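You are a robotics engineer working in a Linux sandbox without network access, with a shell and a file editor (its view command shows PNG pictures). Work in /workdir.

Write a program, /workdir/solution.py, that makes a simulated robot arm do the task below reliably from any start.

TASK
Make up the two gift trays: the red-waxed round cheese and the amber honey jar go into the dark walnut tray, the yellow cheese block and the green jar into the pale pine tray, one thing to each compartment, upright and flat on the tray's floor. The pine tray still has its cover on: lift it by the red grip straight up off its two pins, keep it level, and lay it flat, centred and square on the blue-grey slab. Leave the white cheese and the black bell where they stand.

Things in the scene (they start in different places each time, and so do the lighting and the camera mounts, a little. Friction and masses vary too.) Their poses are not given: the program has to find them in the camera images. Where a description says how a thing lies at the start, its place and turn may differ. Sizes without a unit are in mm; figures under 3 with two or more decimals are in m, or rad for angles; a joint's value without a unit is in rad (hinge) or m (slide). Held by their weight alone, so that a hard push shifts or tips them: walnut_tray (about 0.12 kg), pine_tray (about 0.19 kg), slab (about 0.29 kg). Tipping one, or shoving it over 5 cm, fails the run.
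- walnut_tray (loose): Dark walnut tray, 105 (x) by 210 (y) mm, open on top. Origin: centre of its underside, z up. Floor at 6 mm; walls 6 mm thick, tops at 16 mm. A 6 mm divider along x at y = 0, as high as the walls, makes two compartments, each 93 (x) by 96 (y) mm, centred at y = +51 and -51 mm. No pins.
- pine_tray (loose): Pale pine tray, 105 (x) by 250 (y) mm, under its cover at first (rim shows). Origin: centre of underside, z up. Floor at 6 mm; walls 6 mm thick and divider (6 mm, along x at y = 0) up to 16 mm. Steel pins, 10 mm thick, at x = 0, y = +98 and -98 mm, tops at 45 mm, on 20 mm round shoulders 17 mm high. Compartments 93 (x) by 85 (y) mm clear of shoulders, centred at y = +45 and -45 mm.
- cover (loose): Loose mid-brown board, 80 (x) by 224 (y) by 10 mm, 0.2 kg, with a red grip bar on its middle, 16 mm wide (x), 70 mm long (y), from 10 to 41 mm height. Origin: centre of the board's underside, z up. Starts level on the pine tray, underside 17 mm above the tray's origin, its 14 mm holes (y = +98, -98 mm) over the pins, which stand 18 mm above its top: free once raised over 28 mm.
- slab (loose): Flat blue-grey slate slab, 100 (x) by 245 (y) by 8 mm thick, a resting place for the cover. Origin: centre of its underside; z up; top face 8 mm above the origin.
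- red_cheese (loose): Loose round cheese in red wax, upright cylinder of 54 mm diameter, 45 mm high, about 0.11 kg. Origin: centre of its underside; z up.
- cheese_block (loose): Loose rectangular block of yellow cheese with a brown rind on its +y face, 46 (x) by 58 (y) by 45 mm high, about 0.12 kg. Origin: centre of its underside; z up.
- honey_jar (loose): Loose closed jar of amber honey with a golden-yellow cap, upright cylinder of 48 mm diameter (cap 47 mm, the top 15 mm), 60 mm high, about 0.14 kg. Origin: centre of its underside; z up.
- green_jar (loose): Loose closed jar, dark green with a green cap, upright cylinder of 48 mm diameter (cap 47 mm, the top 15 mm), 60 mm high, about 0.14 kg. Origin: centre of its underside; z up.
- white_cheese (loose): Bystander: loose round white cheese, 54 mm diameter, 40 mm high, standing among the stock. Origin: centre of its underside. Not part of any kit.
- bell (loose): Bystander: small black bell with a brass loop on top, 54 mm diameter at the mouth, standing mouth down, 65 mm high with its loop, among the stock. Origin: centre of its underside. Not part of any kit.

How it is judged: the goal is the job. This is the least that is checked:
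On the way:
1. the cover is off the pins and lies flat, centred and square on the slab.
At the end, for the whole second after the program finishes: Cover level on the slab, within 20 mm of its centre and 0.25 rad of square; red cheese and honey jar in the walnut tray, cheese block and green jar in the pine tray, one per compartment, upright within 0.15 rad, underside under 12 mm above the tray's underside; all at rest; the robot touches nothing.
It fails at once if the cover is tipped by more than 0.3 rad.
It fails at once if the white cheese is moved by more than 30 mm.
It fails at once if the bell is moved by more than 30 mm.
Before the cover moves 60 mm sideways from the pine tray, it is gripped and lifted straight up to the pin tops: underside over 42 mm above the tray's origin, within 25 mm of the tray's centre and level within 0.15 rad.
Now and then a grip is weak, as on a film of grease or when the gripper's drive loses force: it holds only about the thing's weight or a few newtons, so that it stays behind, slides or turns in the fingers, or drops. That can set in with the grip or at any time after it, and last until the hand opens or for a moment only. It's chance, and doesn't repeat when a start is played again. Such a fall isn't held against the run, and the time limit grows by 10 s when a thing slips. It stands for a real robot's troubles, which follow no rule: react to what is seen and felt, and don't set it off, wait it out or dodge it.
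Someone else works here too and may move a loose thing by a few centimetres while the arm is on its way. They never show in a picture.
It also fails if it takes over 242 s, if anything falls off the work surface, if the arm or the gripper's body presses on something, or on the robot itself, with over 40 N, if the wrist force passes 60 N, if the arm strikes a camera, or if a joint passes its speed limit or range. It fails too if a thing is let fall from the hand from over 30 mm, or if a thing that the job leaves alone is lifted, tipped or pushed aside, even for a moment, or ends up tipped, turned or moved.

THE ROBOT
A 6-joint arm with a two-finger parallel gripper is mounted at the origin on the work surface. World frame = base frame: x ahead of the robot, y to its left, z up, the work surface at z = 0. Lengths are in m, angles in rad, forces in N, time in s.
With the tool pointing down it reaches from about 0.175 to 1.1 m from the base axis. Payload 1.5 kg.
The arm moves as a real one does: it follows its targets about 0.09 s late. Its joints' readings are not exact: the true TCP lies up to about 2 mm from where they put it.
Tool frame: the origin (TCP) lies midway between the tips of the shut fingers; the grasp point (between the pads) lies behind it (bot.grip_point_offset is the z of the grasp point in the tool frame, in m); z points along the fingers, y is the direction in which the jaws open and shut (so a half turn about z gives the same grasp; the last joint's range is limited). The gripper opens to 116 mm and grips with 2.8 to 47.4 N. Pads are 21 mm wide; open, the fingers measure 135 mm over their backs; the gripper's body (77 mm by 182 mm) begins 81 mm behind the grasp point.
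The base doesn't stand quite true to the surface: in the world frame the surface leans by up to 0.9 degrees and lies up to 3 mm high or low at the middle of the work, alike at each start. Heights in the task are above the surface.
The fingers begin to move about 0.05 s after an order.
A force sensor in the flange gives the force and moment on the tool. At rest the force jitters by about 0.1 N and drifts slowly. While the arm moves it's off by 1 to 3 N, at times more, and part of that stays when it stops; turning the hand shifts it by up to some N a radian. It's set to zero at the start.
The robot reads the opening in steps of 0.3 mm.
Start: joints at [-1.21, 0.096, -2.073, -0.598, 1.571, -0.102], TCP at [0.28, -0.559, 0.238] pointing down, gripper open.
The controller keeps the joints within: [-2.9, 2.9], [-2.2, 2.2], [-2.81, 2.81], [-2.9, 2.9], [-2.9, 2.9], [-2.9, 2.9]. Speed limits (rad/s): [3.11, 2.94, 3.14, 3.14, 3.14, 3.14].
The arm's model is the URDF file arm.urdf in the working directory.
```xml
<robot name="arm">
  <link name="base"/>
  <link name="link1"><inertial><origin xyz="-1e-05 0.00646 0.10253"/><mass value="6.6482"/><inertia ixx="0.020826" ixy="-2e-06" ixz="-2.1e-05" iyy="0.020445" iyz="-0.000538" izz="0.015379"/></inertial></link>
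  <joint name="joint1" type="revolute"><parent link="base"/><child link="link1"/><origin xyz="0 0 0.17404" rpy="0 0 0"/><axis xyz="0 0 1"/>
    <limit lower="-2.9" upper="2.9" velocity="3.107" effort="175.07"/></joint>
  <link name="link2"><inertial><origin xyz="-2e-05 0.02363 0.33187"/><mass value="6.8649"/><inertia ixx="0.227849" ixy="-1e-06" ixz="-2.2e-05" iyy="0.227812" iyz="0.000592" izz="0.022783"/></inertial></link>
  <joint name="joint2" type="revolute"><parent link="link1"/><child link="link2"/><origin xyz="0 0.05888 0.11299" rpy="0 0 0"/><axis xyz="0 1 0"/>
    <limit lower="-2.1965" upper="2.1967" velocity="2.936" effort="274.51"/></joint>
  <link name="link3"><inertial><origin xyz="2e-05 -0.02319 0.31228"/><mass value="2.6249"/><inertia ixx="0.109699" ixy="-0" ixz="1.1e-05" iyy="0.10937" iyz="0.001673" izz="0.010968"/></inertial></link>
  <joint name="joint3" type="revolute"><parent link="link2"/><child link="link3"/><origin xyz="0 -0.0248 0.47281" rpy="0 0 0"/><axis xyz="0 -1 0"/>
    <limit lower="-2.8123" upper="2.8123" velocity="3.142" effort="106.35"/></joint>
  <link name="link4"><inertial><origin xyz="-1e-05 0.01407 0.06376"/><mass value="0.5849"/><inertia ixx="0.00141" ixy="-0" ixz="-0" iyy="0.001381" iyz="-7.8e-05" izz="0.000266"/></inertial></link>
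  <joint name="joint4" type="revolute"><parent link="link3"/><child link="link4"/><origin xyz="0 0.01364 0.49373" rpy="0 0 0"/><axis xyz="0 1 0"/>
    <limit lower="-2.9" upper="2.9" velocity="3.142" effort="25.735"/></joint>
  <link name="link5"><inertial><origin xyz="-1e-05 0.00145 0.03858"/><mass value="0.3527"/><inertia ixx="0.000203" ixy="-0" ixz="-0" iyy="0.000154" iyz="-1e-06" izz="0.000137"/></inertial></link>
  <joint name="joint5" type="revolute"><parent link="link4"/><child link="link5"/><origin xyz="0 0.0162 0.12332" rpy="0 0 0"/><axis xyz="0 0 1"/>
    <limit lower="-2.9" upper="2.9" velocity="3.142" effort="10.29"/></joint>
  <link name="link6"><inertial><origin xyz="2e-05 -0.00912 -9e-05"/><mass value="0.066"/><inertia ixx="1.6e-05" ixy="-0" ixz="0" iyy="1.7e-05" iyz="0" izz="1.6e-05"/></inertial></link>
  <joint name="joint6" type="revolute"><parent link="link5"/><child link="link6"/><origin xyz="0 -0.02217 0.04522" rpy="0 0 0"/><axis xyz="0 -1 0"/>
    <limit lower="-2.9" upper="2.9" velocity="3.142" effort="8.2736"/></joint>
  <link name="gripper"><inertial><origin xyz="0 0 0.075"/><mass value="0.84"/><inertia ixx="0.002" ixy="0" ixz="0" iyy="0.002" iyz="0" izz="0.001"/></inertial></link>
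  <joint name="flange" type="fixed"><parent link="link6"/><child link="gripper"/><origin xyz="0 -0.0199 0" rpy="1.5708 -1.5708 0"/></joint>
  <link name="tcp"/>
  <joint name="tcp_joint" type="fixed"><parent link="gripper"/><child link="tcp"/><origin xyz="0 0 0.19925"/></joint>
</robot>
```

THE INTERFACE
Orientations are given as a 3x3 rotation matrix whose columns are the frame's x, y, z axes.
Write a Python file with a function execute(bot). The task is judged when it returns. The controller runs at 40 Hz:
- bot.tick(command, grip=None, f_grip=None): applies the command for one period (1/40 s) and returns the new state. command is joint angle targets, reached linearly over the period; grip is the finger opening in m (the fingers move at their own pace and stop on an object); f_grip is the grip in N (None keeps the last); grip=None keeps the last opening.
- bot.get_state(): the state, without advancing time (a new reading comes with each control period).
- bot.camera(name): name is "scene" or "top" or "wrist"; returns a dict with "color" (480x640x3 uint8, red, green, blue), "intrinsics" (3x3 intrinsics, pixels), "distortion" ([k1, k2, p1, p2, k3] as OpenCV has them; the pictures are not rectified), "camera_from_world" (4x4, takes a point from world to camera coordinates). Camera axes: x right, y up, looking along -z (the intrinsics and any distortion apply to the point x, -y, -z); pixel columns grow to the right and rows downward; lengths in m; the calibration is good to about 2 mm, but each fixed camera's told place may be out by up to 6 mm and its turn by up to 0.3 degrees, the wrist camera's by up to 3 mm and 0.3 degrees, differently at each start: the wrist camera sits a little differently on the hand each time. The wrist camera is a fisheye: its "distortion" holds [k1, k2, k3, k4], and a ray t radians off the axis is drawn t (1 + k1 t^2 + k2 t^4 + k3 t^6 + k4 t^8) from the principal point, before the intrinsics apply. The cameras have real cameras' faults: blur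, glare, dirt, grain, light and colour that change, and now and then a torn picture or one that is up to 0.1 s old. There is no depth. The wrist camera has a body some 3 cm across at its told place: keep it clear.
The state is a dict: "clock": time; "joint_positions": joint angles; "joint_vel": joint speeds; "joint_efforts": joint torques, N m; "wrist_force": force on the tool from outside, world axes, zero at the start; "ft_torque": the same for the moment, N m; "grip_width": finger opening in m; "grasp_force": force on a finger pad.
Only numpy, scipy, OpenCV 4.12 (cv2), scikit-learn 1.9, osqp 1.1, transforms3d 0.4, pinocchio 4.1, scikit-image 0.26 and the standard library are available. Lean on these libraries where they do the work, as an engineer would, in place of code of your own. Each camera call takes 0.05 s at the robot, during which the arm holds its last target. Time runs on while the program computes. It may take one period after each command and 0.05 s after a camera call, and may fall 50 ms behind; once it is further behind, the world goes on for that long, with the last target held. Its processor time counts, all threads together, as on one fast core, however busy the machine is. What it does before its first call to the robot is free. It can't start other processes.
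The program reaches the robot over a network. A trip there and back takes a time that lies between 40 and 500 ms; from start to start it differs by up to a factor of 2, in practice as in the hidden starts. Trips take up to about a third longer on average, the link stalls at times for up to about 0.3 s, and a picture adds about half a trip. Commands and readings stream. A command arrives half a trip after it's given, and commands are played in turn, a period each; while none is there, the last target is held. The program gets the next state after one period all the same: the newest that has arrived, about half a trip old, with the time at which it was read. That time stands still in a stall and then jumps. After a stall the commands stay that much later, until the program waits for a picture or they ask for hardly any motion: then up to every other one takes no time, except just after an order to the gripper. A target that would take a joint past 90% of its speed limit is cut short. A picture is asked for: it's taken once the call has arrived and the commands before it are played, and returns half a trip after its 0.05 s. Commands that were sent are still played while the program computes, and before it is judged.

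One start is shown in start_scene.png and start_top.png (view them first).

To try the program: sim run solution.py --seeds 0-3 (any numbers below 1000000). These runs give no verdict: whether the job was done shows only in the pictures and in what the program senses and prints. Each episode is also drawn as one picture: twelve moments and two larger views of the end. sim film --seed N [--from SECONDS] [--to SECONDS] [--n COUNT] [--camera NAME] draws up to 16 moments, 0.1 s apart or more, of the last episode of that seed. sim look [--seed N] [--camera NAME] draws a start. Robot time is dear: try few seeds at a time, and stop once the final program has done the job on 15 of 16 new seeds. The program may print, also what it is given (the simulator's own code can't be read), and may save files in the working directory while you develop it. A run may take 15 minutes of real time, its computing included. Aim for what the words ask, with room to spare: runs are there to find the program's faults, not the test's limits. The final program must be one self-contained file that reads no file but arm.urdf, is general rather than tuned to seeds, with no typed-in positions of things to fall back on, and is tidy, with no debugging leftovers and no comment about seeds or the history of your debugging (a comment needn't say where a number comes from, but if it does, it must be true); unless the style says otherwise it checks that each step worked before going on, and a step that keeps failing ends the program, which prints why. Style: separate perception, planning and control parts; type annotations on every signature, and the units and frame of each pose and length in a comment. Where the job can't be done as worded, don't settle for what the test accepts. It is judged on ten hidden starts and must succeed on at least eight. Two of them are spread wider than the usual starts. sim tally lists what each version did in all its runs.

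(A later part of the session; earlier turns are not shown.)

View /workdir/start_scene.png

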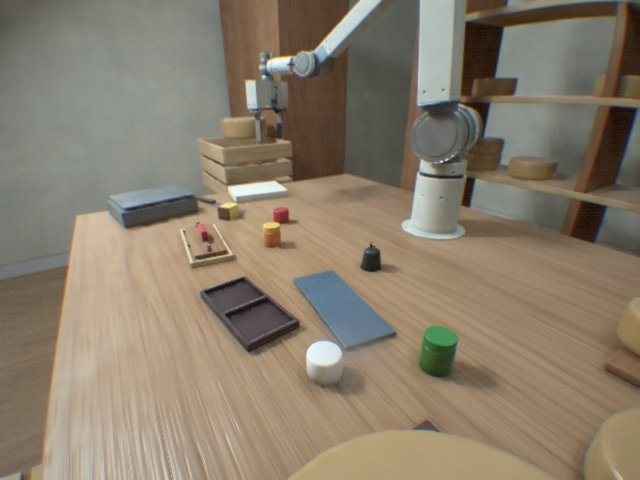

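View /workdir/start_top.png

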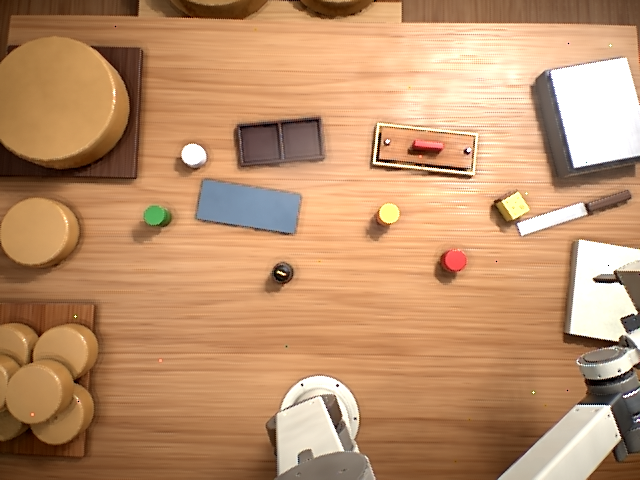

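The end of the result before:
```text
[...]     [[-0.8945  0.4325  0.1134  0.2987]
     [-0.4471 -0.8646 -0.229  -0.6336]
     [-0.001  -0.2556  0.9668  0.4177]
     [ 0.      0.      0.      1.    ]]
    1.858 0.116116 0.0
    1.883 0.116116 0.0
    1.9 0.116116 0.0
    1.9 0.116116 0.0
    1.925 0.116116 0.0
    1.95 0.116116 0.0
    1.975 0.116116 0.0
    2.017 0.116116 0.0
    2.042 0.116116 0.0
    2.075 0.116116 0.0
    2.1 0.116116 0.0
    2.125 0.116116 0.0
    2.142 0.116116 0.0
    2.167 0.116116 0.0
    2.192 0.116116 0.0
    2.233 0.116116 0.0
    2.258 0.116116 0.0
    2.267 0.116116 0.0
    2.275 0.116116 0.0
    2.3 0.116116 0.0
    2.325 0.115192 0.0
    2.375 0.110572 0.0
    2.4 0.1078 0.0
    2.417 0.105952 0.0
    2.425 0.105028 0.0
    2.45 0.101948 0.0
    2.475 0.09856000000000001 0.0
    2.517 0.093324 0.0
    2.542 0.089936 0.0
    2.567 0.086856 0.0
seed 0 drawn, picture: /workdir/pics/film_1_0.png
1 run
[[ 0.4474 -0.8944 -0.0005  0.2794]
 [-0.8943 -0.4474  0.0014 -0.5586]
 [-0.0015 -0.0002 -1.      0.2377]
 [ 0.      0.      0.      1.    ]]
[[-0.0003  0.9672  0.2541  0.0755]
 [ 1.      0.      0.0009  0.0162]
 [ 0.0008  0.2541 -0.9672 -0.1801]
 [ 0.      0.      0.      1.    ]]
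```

```bash
cd /workdir; for s in $(seq 7 30); do sim look --seed $s --camera top >/dev/null; done; python3 -c "
import cv2,numpy as np
I=[cv2.imread(f'pics/look_{i}.png')[70:330,70:590] for i in range(8,32)]
cv2.imwrite('/tmp/m.png',np.vstack([np.hstack(I[i:i+4]) for i in range(0,24,4)]))"
```

View /tmp/m.png

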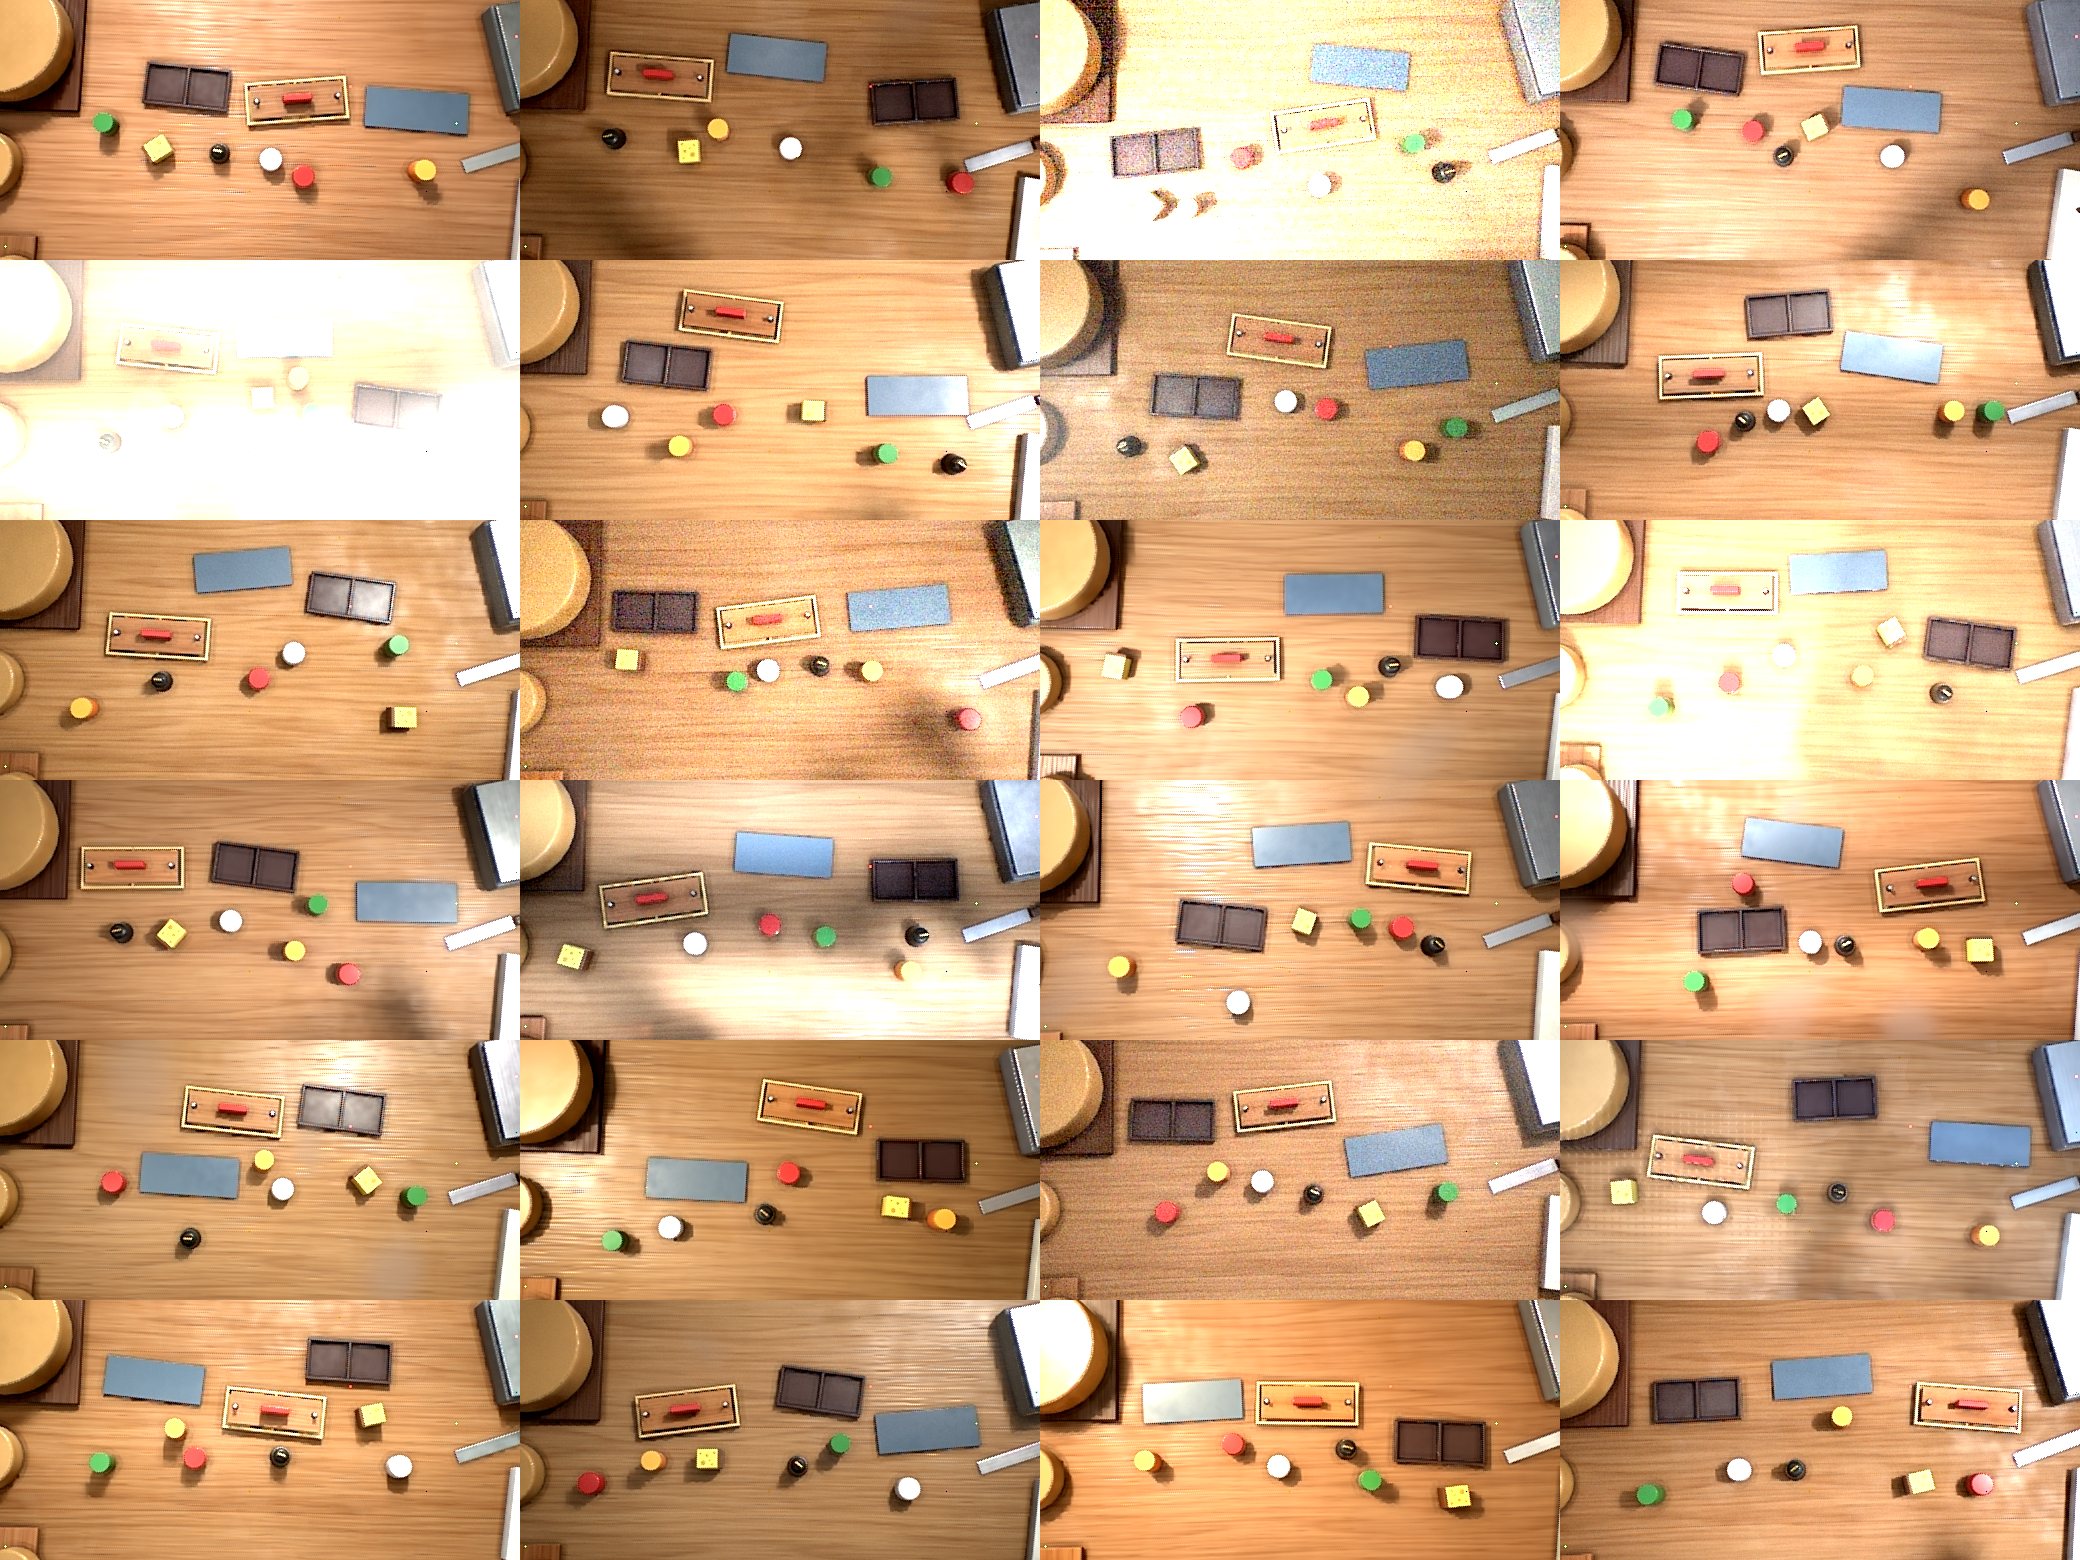

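```bash
cd /workdir && cat > dev/arm0.py <<'E'
import numpy as np, pickle, time, os, glob
import pinocchio as pin
M=pin.buildModelFromUrdf('arm.urdf'); D=M.createData(); F=M.getFrameId('tcp')
def fk(q):
    pin.framesForwardKinematics(M,D,q); return D.oMf[F].homogeneous.copy()
def down(yaw):
    c,s=np.cos(yaw),np.sin(yaw); return np.array([[c,s,0],[s,-c,0],[0,0,-1.]])
def ik(p,R,q):
    q=q.copy()
    for _ in range(20):
        T=fk(q); e=np.r_[p-T[:3,3],pin.log3(R@T[:3,:3].T)]
        if np.abs(e).max()<1e-5: break
        J=pin.computeFrameJacobian(M,D,q,F,pin.LOCAL_WORLD_ALIGNED); q+=np.linalg.solve(J,e)
    return q
class Arm:
    def __init__(s,bot):
        s.bot=bot; s.s=bot.get_state(); s.q=s.s['joint_positions'].copy(); T=fk(s.q); s.p=T[:3,3]; s.yaw=np.arctan2(T[1,0],T[0,0]); s.log=[]
    def tick(s,**k):
        s.s=s.bot.tick(s.q,**k); s.log.append((s.s,s.q.copy()))
    def hold(s,n,**k):
        for _ in range(n): s.tick(**k)
    def move(s,p,yaw,v=0.3):
        p=np.array(p,float); p0,y0=s.p,s.yaw
        n=int(40*max(np.linalg.norm(p-p0)/v*1.5,abs(yaw-y0)/1.1,0.5))
        for i in range(1,n+1):
            u=i/n; u=u*u*(3-2*u); s.p=p0+(p-p0)*u; s.yaw=y0+(yaw-y0)*u
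            s.q=ik(s.p,down(s.yaw),s.q); s.tick()
E
cat dev/arm0.py > dev/collect.py; cat >> dev/collect.py <<'E'
def execute(bot):
    a=Arm(bot); out=[]
    def pic(n):
        c=bot.camera(n); c['name']=n; c['q']=a.q.copy(); c['state']=bot.get_state(); out.append(c)
    pic('top'); pic('scene')
    for p,y in [((0.40,-0.33,0.2),0),((0.42,0,0.2),0),((0.40,0.33,0.2),0),((0.5,0.2,0.11),1.57),((0.5,-0.1,0.11),-1.57)]:
        a.move(p,y); a.hold(10); pic('wrist')
    pic('top')
    import hashlib
    h=hashlib.md5(out[0]['camera_from_world'].tobytes()).hexdigest()[:6]
    pickle.dump(out,open(f'dev/col_{h}.pkl','wb')); print(h,a.s['clock'])
E
sim run dev/collect.py --seeds 5,9,11,13 || for s in 5 9 11 13; do sim run dev/collect.py --seeds $s; done
```

```text
seed 5: ran (17.11 s)
  peaks (forces smoothed over 0.04 s; joint_speed as a share of its limit): {'wrist_N': 0.85, 'joint_speed': 0.62}
  printed:
    e4ca09 14.125
seed 9: ran (15.12 s)
  peaks (forces smoothed over 0.04 s; joint_speed as a share of its limit): {'wrist_N': 0.88, 'joint_speed': 0.62}
  printed:
    4baa47 12.7417
seed 11: ran (16.22 s)
  peaks (forces smoothed over 0.04 s; joint_speed as a share of its limit): {'wrist_N': 0.89, 'joint_speed': 0.62}
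  printed:
    44ff0d 13.5333
seed 13: ran (16.46 s)
  peaks (forces smoothed over 0.04 s; joint_speed as a share of its limit): {'wrist_N': 2.05, 'joint_speed': 0.62}; upsets: ['slab was moved 32 mm at 2.7 s']
  printed:
    041e2d 13.5083
seed 5 drawn, picture: /workdir/pics/film_5_5.png
seed 9 drawn, picture: /workdir/pics/film_5_9.png
seed 11 drawn, picture: /workdir/pics/film_5_11.png
seed 13 drawn, picture: /workdir/pics/film_5_13.png
4 run
```

```bash
cd /workdir; python3 -c "
import cv2,numpy as np,pickle
rows=[]
for h in 'e4ca09 4baa47 44ff0d 041e2d'.split():
    o=pickle.load(open(f'dev/col_{h}.pkl','rb'))
    rows.append(np.hstack([o[i]['color'][...,::-1] for i in (1,3,5)]))
cv2.imwrite('/tmp/m.png',np.vstack(rows))
cv2.imwrite('/tmp/m2.png',np.vstack([np.hstack([o[i]['color'][...,::-1] for i in j]) for j in ((2,4),(6,7))]))"
```

View /tmp/m.png

View /tmp/m2.png

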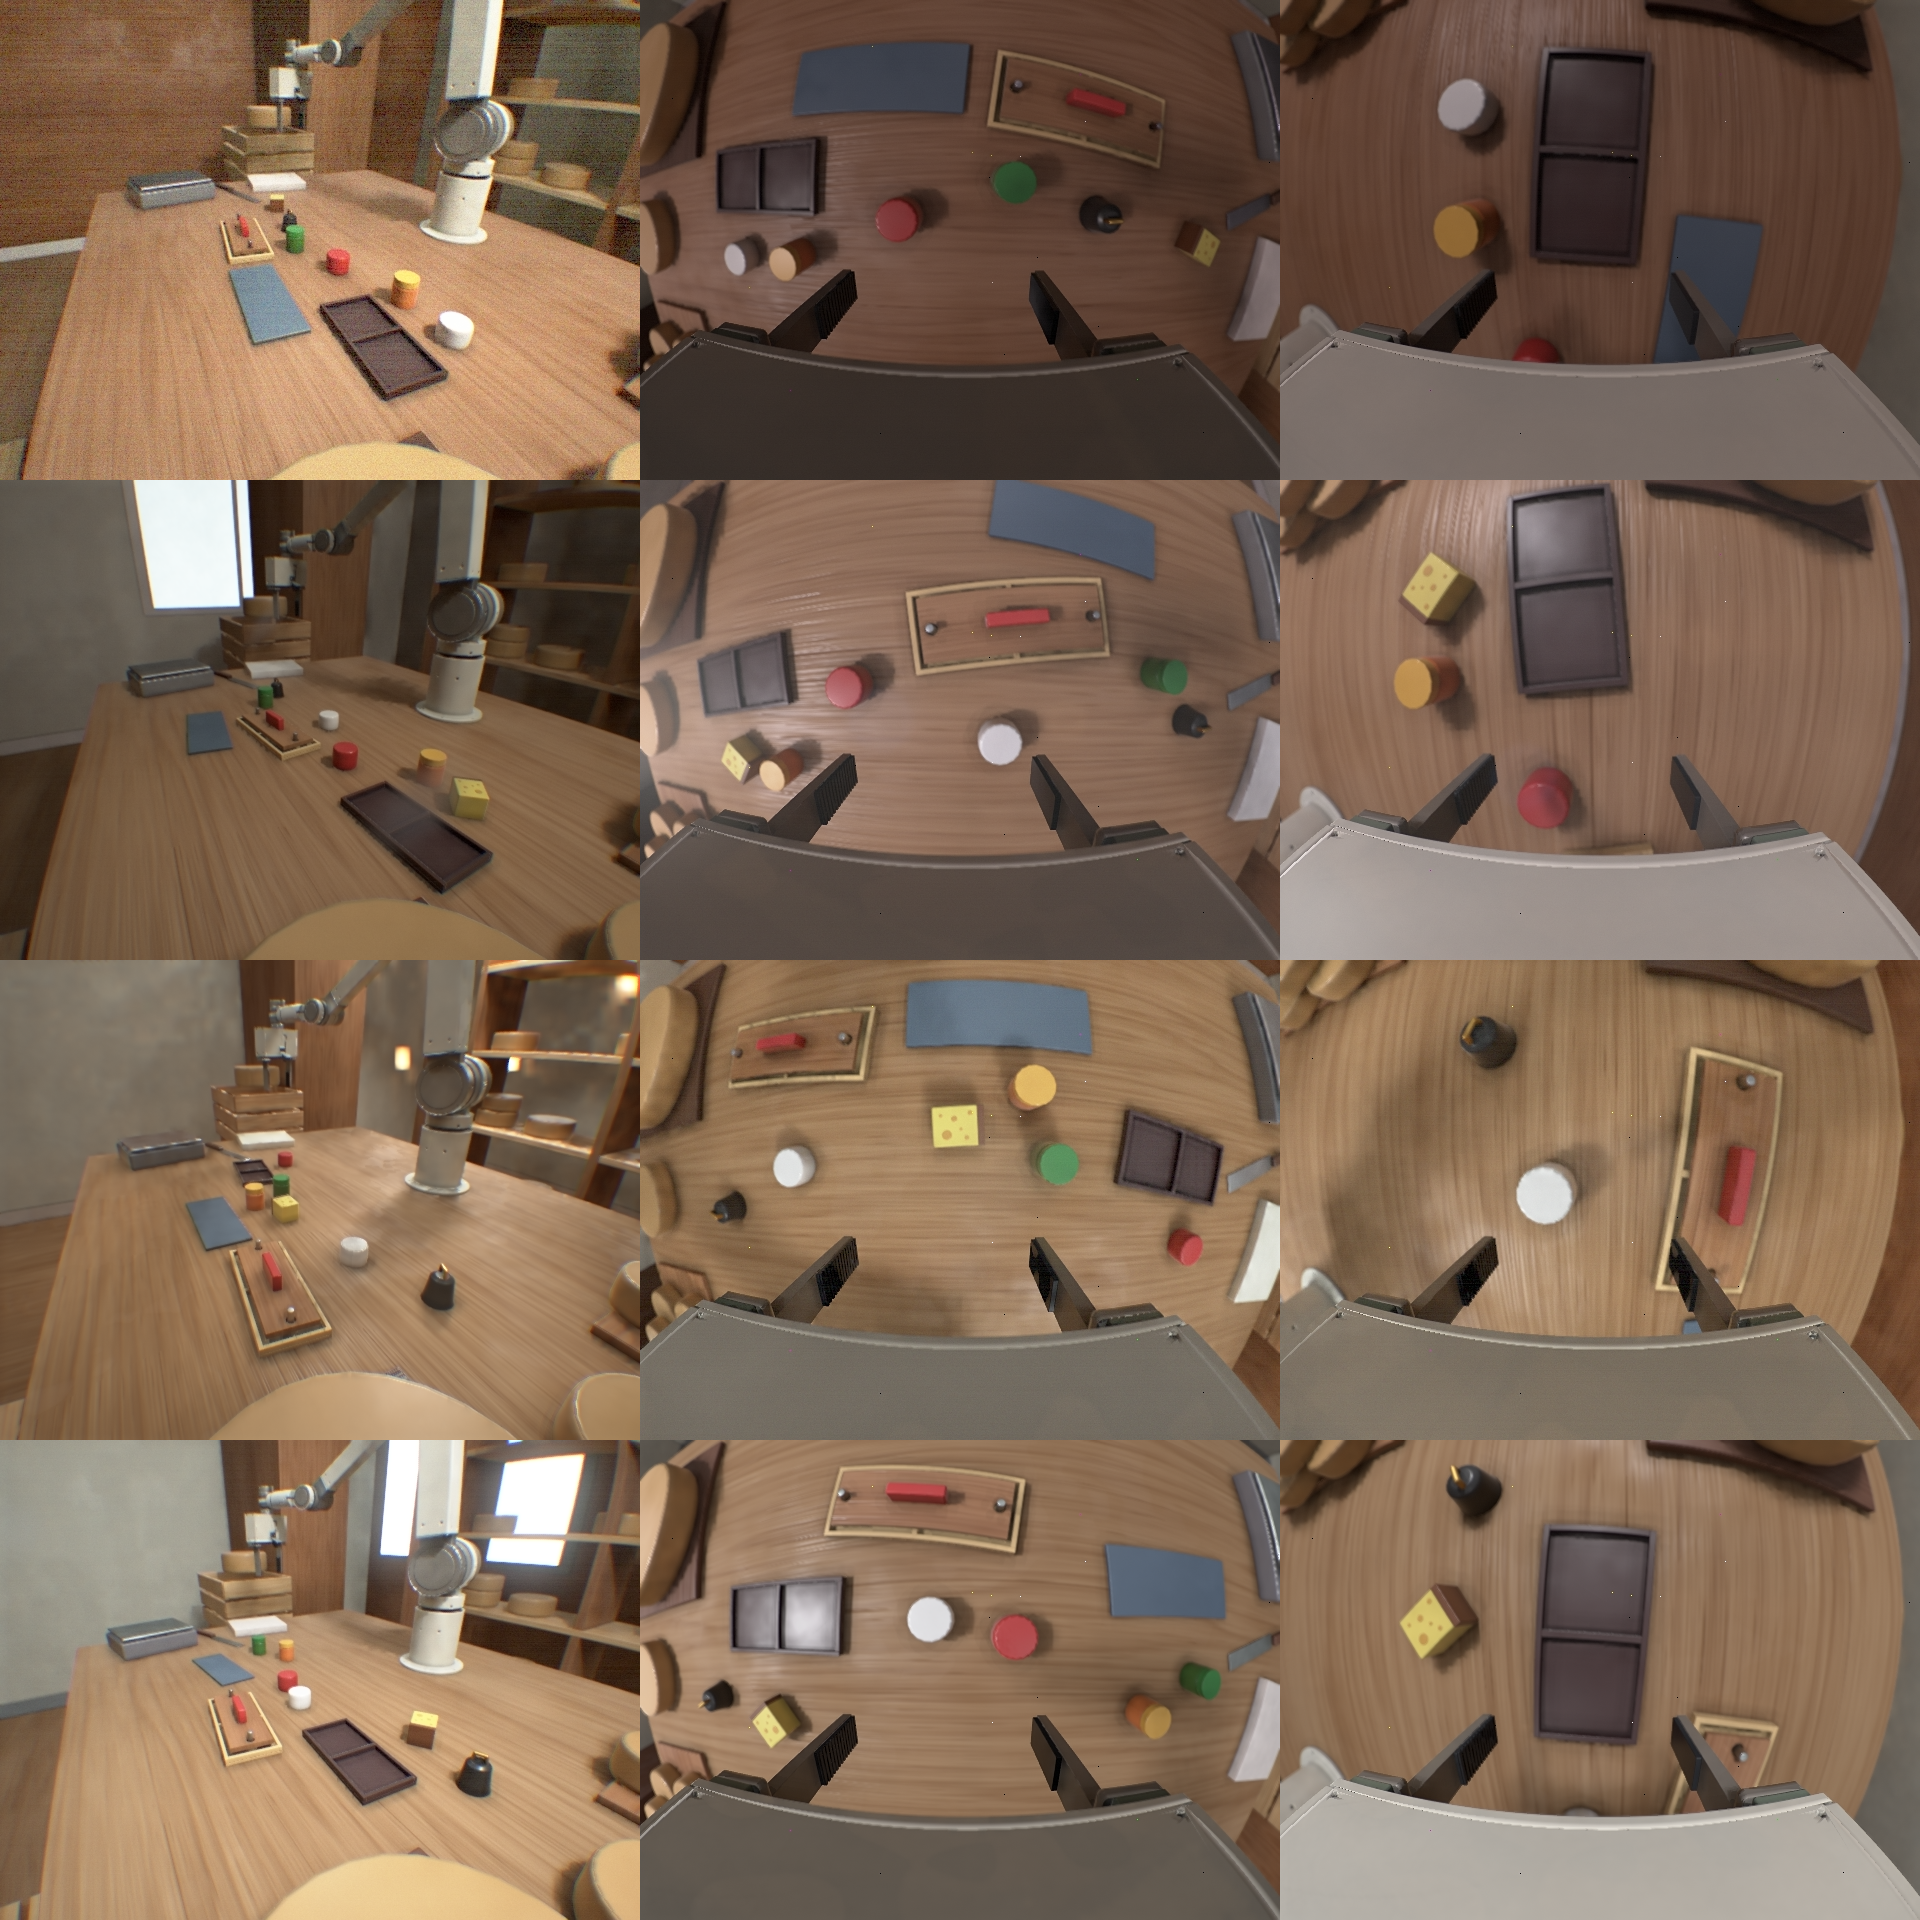

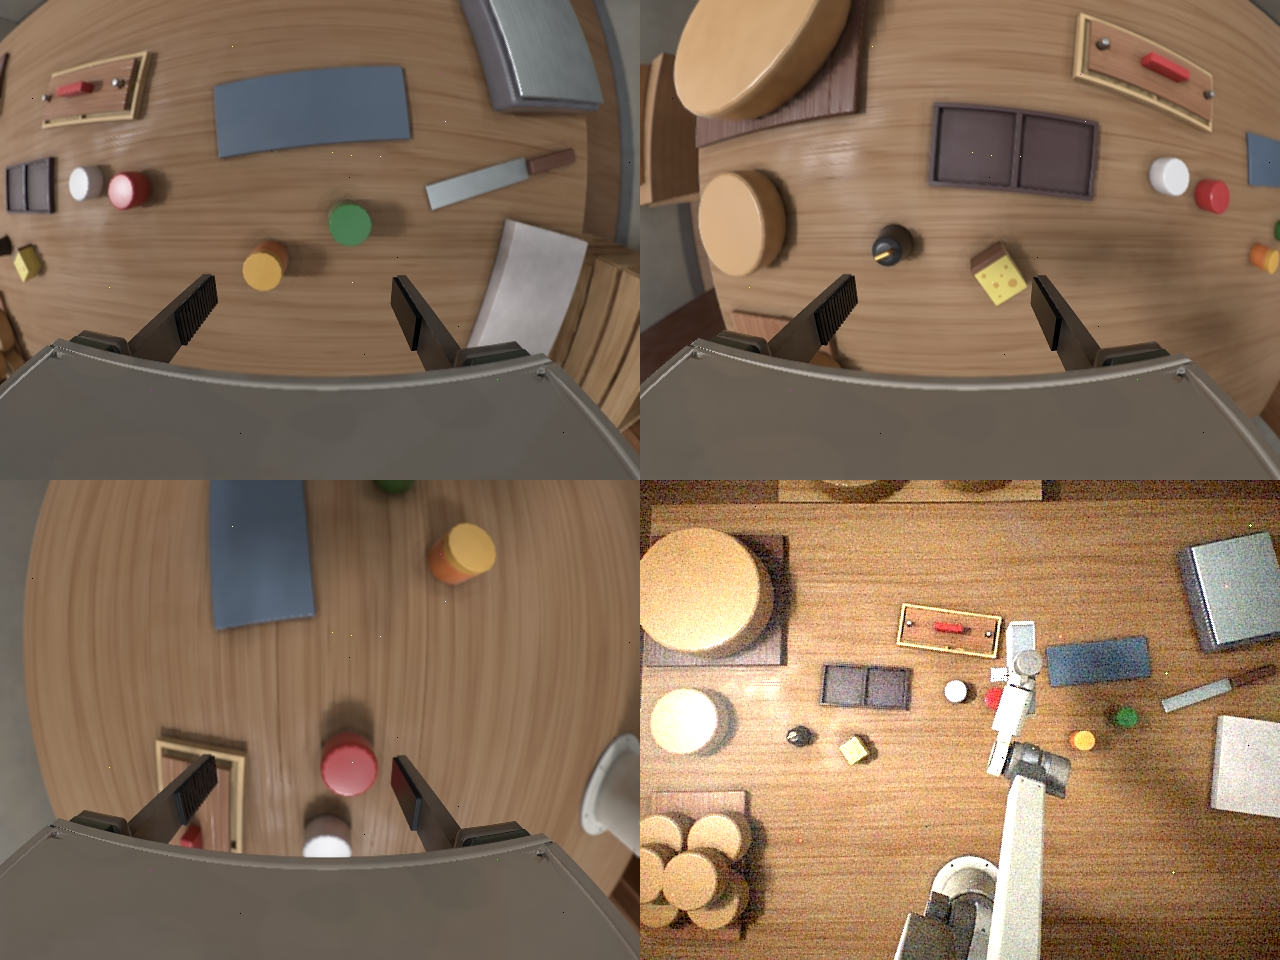

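```bash
cd /workdir && cat dev/arm0.py > dev/touch.py; cat >> dev/touch.py <<'E'
def execute(bot):
    np.set_printoptions(precision=4,suppress=True,linewidth=200)
    a=Arm(bot); a.hold(2,grip=0.0,f_grip=20); res=[]; pics=[]
    for x,y in [(0.25,-0.3),(0.8,-0.2),(0.8,0.2),(0.25,0.3)]:
        a.move((x,y,0.14),0); a.move((x,y,0.012),0); a.hold(25)
        f0=a.s['wrist_force'][2]; n0=len(a.log)
        while a.s['wrist_force'][2]-f0<3 and a.p[2]>-0.015:
            a.p=a.p-[0,0,0.005/40]; a.q=ik(a.p,down(0),a.q); a.tick()
        a.hold(25)
        L=np.array([(fk(s['joint_positions'])[2,3]*1e3,s['wrist_force'][2]-f0,fk(q)[2,3]*1e3) for s,q in a.log[n0:]])
        i=np.argmax(L[:,1]>1.5); print(x,y,'contact',L[i],'end',L[-1], fk(a.s['joint_positions'])[:2,3]); print(L[i-4:i+14:2].T.round(1))
        a.move((x,y,0.14),0)
    for w in (0.0,0.016,0.05,0.075):
        a.hold(35,grip=w); c=bot.camera('wrist'); c['state']=bot.get_state(); pics.append(c)
    pickle.dump(pics,open('dev/fingers.pkl','wb'))
E
sim run dev/touch.py --seeds 0,2
```

```text
seed 0: stopped at 5.43 s: the force at the wrist passed 60 N (5.43 s)
  peaks (forces smoothed over 0.04 s; joint_speed as a share of its limit): {'wrist_N': 60.96, 'joint_speed': 0.47}
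seed 2: stopped at 5.44 s: the force at the wrist passed 60 N (5.44 s)
  peaks (forces smoothed over 0.04 s; joint_speed as a share of its limit): {'wrist_N': 60.94, 'joint_speed': 0.47}
seed 0 drawn, picture: /workdir/pics/film_7_0.png
seed 2 drawn, picture: /workdir/pics/film_7_2.png
2 run
```

View /workdir/pics/film_7_0.png

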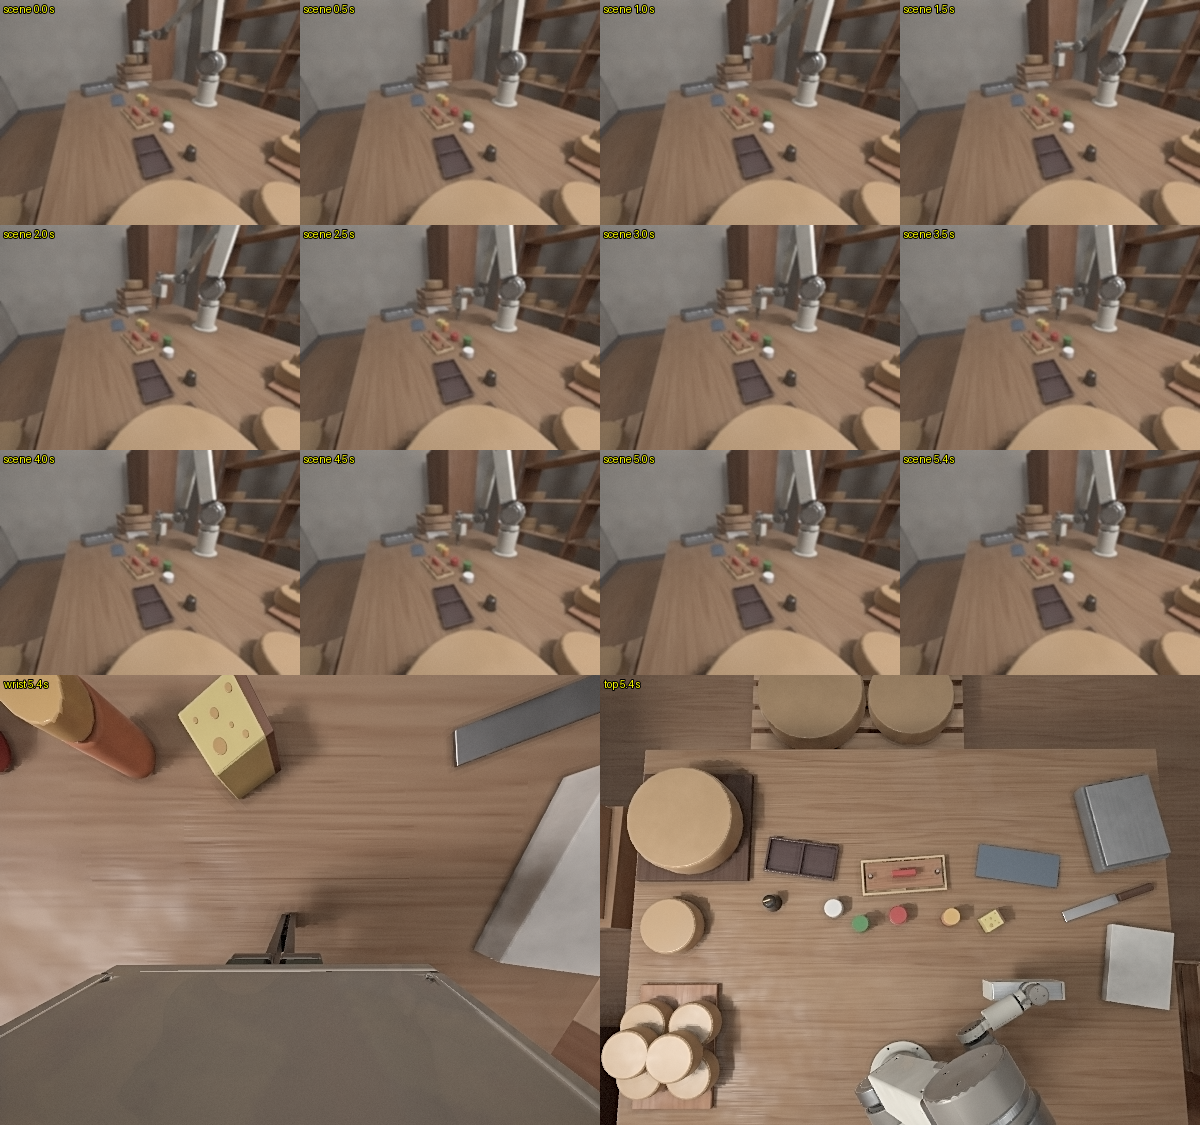

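```bash
cd /workdir && sed -i 's/0.005\/40/0.001\/40/; s/a.move((x,y,0.012),0)/a.move((x,y,0.006 if not res else 0.012),0); res.append(1)/; s/f0<3/f0<1.5/; s/L\[i-4:i+14:2\]/L[i-4:i+30:3]/' dev/touch.py && sim run dev/touch.py --seeds 0
```

```text
seed 0: ran (60.88 s)
  peaks (forces smoothed over 0.04 s; joint_speed as a share of its limit): {'wrist_N': 29.25, 'joint_speed': 0.48}
  printed:
    0.25 -0.3 contact [0.9231 2.3447 0.4   ] end [ 0.8154 24.7709  0.4   ] [ 0.2501 -0.3   ]
    [[ 1.   0.9  0.9  0.9  0.9  0.9  0.8  0.8  0.8  0.8]
     [ 0.3  1.4  3.9  5.9  8.3 12.1 16.9 20.4 23.7 24.7]
     [ 0.5  0.4  0.4  0.4  0.4  0.4  0.4  0.4  0.4  0.4]]
    0.8 -0.2 contact [-1.8814  2.2283 -2.325 ] end [-1.9764 11.261  -2.325 ] [ 0.7999 -0.2004]
    [[-1.5 -1.8 -1.9 -1.8 -1.9 -1.9 -1.9 -1.8 -1.9 -1.9]
     [-0.5  0.5  3.6  3.4  3.4  3.7  3.3  3.4 11.  11.3]
     [-2.2 -2.3 -2.3 -2.3 -2.3 -2.3 -2.3 -2.3 -2.3 -2.3]]
    0.8 0.2 contact [ 9.7664  1.7934 11.95  ] end [11.922   2.7631 11.95  ] [0.8    0.2004]
    [[11.9]
     [ 2.8]
     [11.9]]
    0.25 0.3 contact [-1.7119  1.6771 -2.25  ] end [-1.8367 23.4179 -2.25  ] [0.2502 0.2999]
    [[-1.7 -1.7 -1.7 -1.8 -1.8 -1.8 -1.8 -1.8 -1.9 -1.8]
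     [-0.2  1.1  3.7  7.3  9.9 12.8 16.3 19.4 22.9 23.2]
     [-2.2 -2.2 -2.3 -2.3 -2.3 -2.3 -2.3 -2.3 -2.3 -2.3]]
seed 0 drawn, picture: /workdir/pics/film_8_0.png
1 run
```

```bash
cd /workdir; cat > /tmp/c.py <<'E'
import cv2,numpy as np,pickle
np.set_printoptions(precision=2,suppress=True)
rows=[]
for h in 'e4ca09 4baa47 44ff0d 041e2d'.split():
    o=pickle.load(open(f'dev/col_{h}.pkl','rb'))
    rows.append(np.hstack([o[i]['color'] for i in (1,3,5)]))
I=np.vstack(rows).astype(float)
P=dict(red=[(897,219),(847,687),(1543,802),(1186,1247),(1014,1637),(1535,352),(868,684)],
bar=[(1095,101),(1018,617),(780,1042),(1738,1185),(916,1492)],
green=[(1015,183),(1172,676),(1057,1163),(1206,1682),(1152,674),(1187,1677)],
cap=[(785,263),(1456,233),(775,774),(1413,683),(1034,1086),(1155,1721)],
honey=[(807,252),(1487,222),(795,762),(1446,678),(1135,1710),(1030,1107)],
yellow=[(1207,243),(738,760),(1432,585),(955,1120),(1425,1622),(770,1722),(1465,588),(788,1712)],
rind=[(1185,238),(1412,610),(1460,1600),(780,1702)],
white=[(738,258),(1462,107),(1000,744),(793,1167),(1545,1194),(930,1619),(1490,112)],
bell=[(1095,210),(1185,718),(732,1205),(1495,1045),(1478,1500)],
slab=[(880,80),(1720,260),(1070,530),(1000,1015),(940,1015),(1165,1580)],
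walnut=[(790,175),(1590,100),(1590,200),(760,670),(1560,540),(1570,630),(1150,1150),(810,1615),(757,1615),(1595,1580)],
pine=[(1080,68),(990,110),(1000,580),(913,630),(800,1083),(1720,1060),(1675,1160),(920,1468),(920,1544)],
board=[(1045,100),(960,630),(820,1050),(1735,1120),(970,1500)],
shadow=[(935,200),(1505,125),(880,675),(1580,1160),(1035,1610),(1350,1150)],
glare=[(700,780),(1530,1270),(800,600),(1500,1470),(780,230)])
for k,v in P.items():
    print(k)
    for x,y in v:
        X,Y=x//640*640,y//480*480
        t=np.median(I[Y+30:Y+340,X+120:X+520].reshape(-1,3),0)
        c=np.median(I[y-1:y+2,x-1:x+2].reshape(-1,3),0); r=np.log((c+4)/(t+4))
        print('  ',c,t,np.array([r[0]-r[1],r[2]-r[1],r.mean()]))
f=pickle.load(open('dev/fingers.pkl','rb'))
cv2.imwrite('/tmp/m.png',np.vstack([np.hstack([f[i]['color'][...,::-1] for i in j]) for j in ((0,1),(2,3))]))
E
python3 /tmp/c.py
```

View /tmp/m.png

```text
red
   [123.  55.  56.] [92. 65. 53.] [0.44 0.21 0.06]
   [176. 101. 103.] [138. 106.  89.] [0.28 0.19 0.11]
   [137.  66.  71.] [133. 102.  84.] [ 0.44  0.26 -0.18]
   [191.  85.  83.] [154. 122.  92.] [ 0.56  0.25 -0.08]
   [178.  76.  78.] [146. 114.  89.] [ 0.58  0.26 -0.11]
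   [88. 23. 21.] [88. 61. 49.] [ 0.88  0.13 -0.54]
   [89. 49. 43.] [138. 106.  89.] [ 0.31  0.05 -0.61]
bar
   [115.  37.  37.] [92. 65. 53.] [ 0.74  0.19 -0.21]
   [167.  70.  71.] [138. 106.  89.] [ 0.58  0.18 -0.14]
   [162.  65.  64.] [154. 122.  92.] [ 0.65  0.26 -0.3 ]
   [155.  70.  67.] [148. 117.  86.] [ 0.54  0.25 -0.23]
   [189.  79.  80.] [146. 114.  89.] [ 0.6   0.25 -0.07]
green
   [42. 71. 42.] [92. 65. 53.] [-0.82 -0.3  -0.29]
   [62. 94. 65.] [138. 106.  89.] [-0.65 -0.18 -0.39]
   [ 89. 144.  93.] [154. 122.  92.] [-0.69 -0.15 -0.12]
   [ 56. 103.  61.] [146. 114.  89.] [-0.82 -0.26 -0.46]
   [53. 63. 43.] [138. 106.  89.] [-0.42 -0.19 -0.7 ]
   [46. 64. 30.] [146. 114.  89.] [-0.55 -0.46 -0.89]
cap
   [189. 152. 123.] [92. 65. 53.] [-0.12 -0.01  0.77]
   [143. 103.  52.] [88. 61. 49.] [-0.03 -0.44  0.34]
   [230. 199. 162.] [138. 106.  89.] [-0.11 -0.03  0.56]
   [189. 144.  81.] [133. 102.  84.] [ 0.01 -0.37  0.21]
   [224. 183. 103.] [154. 122.  92.] [-0.03 -0.29  0.29]
   [169. 132.  72.] [146. 114.  89.] [ 0.   -0.34  0.03]
honey
   [65. 29. 16.] [92. 65. 53.] [ 0.41 -0.31 -0.71]
   [47. 21.  9.] [88. 61. 49.] [ 0.37 -0.45 -0.98]
   [105.  63.  49.] [138. 106.  89.] [ 0.23 -0.07 -0.44]
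   [85. 48. 35.] [133. 102.  84.] [ 0.28 -0.1  -0.65]
   [136.  75.  41.] [146. 114.  89.] [ 0.33 -0.32 -0.4 ]
   [172. 120.  88.] [154. 122.  92.] [ 0.12 -0.03  0.02]
yellow
   [114.  96.  52.] [92. 65. 53.] [-0.16 -0.39  0.19]
   [233. 220. 162.] [138. 106.  89.] [-0.2  -0.13  0.6 ]
   [185. 151.  94.] [133. 102.  84.] [-0.06 -0.27  0.27]
   [212. 183. 105.] [154. 122.  92.] [-0.08 -0.27  0.28]
   [217. 199. 113.] [141. 111.  86.] [-0.15 -0.31  0.42]
   [231. 220. 140.] [146. 114.  89.] [-0.19 -0.2   0.51]
   [83. 63. 39.] [133. 102.  84.] [ 0.   -0.26 -0.54]
   [95. 77. 36.] [146. 114.  89.] [-0.04 -0.47 -0.55]
rind
   [51. 26. 15.] [92. 65. 53.] [ 0.28 -0.27 -0.83]
   [116.  85.  74.] [133. 102.  84.] [ 0.04  0.05 -0.14]
   [80. 52. 37.] [141. 111.  86.] [ 0.17 -0.07 -0.68]
   [97. 79. 37.] [146. 114.  89.] [-0.04 -0.47 -0.52]
white
   [180. 167. 169.] [92. 65. 53.] [-0.26  0.2   0.89]
   [149. 138. 140.] [88. 61. 49.] [-0.27  0.22  0.76]
   [201. 194. 201.] [138. 106.  89.] [-0.22  0.2   0.58]
   [224. 226. 226.] [154. 122.  92.] [-0.24  0.27  0.61]
   [221. 222. 221.] [148. 117.  86.] [-0.23  0.29  0.64]
   [222. 222. 224.] [146. 114.  89.] [-0.24  0.25  0.65]
   [55. 42. 36.] [88. 61. 49.] [-0.1   0.06 -0.36]
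bell
   [26. 19. 17.] [92. 65. 53.] [-0.06  0.1  -1.09]
   [45. 41. 39.] [138. 106.  89.] [-0.17  0.12 -0.91]
   [46. 37. 26.] [154. 122.  92.] [-0.03 -0.04 -1.15]
   [48. 39. 25.] [148. 117.  86.] [-0.04 -0.1  -1.08]
   [33. 24. 17.] [141. 111.  86.] [ 0.05 -0.04 -1.41]
slab
   [62. 66. 76.] [92. 65. 53.] [-0.39  0.32 -0.01]
   [55. 59. 69.] [88. 61. 49.] [-0.41  0.35 -0.05]
   [ 79.  87. 102.] [138. 106.  89.] [-0.35  0.32 -0.2 ]
   [107. 122. 136.] [154. 122.  92.] [-0.35  0.38  0.01]
   [ 96. 111. 124.] [154. 122.  92.] [-0.37  0.38 -0.09]
   [ 86.  99. 116.] [146. 114.  89.] [-0.37  0.39 -0.13]
walnut
   [70. 58. 59.] [92. 65. 53.] [-0.15  0.21 -0.09]
   [60. 49. 50.] [88. 61. 49.] [-0.16  0.22 -0.18]
   [49. 36. 36.] [88. 61. 49.] [-0.07  0.2  -0.44]
   [109. 100. 102.] [138. 106.  89.] [-0.17  0.19 -0.05]
   [125. 115. 119.] [133. 102.  84.] [-0.18  0.22  0.13]
   [86. 74. 77.] [133. 102.  84.] [-0.11  0.22 -0.27]
   [88. 75. 75.] [154. 122.  92.] [-0.07  0.27 -0.4 ]
   [213. 208. 212.] [146. 114.  89.] [-0.22  0.26  0.6 ]
   [143. 135. 138.] [146. 114.  89.] [-0.18  0.26  0.19]
   [96. 85. 87.] [141. 111.  86.] [-0.12  0.27 -0.21]
pine
   [96. 71. 51.] [92. 65. 53.] [-0.04 -0.12  0.03]
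   [138. 110.  84.] [92. 65. 53.] [-0.11 -0.07  0.44]
   [156. 128. 101.] [138. 106.  89.] [-0.06 -0.06  0.14]
   [189. 158. 125.] [138. 106.  89.] [-0.08 -0.06  0.34]
   [120.  96.  68.] [154. 122.  92.] [-0.01 -0.06 -0.25]
   [133. 110.  76.] [148. 117.  86.] [-0.04 -0.06 -0.09]
   [147. 121.  87.] [148. 117.  86.] [-0.04 -0.02  0.01]
   [192. 165. 126.] [146. 114.  89.] [-0.09 -0.02  0.32]
   [125.  98.  76.] [146. 114.  89.] [-0.01 -0.   -0.15]
board
   [95. 64. 48.] [92. 65. 53.] [ 0.05 -0.08 -0.03]
   [135.  98.  79.] [138. 106.  89.] [ 0.05 -0.04 -0.07]
   [137.  99.  70.] [154. 122.  92.] [ 0.09 -0.06 -0.19]
   [137. 100.  74.] [148. 117.  86.] [ 0.08  0.01 -0.12]
   [152. 112.  87.] [146. 114.  89.] [ 0.06 -0.    0.  ]
shadow
   [57. 38. 31.] [92. 65. 53.] [ 0.04  0.01 -0.48]
   [64. 44. 36.] [88. 61. 49.] [ 0.    0.02 -0.3 ]
   [77. 61. 54.] [138. 106.  89.] [-0.04  0.05 -0.52]
   [119.  96.  75.] [148. 117.  86.] [-0.02  0.06 -0.18]
   [139. 109.  83.] [146. 114.  89.] [-0.   -0.02 -0.05]
   [162. 131.  99.] [148. 117.  86.] [-0.02  0.03  0.11]
glare
   [176. 144. 126.] [138. 106.  89.] [-0.06  0.04  0.29]
   [174. 144. 114.] [148. 117.  86.] [-0.04  0.07  0.21]
   [147. 114.  96.] [138. 106.  89.] [-0.01  0.    0.07]
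   [148. 121.  99.] [141. 111.  86.] [-0.04  0.05  0.09]
   [121.  94.  84.] [92. 65. 53.] [-0.09  0.08  0.35]
```

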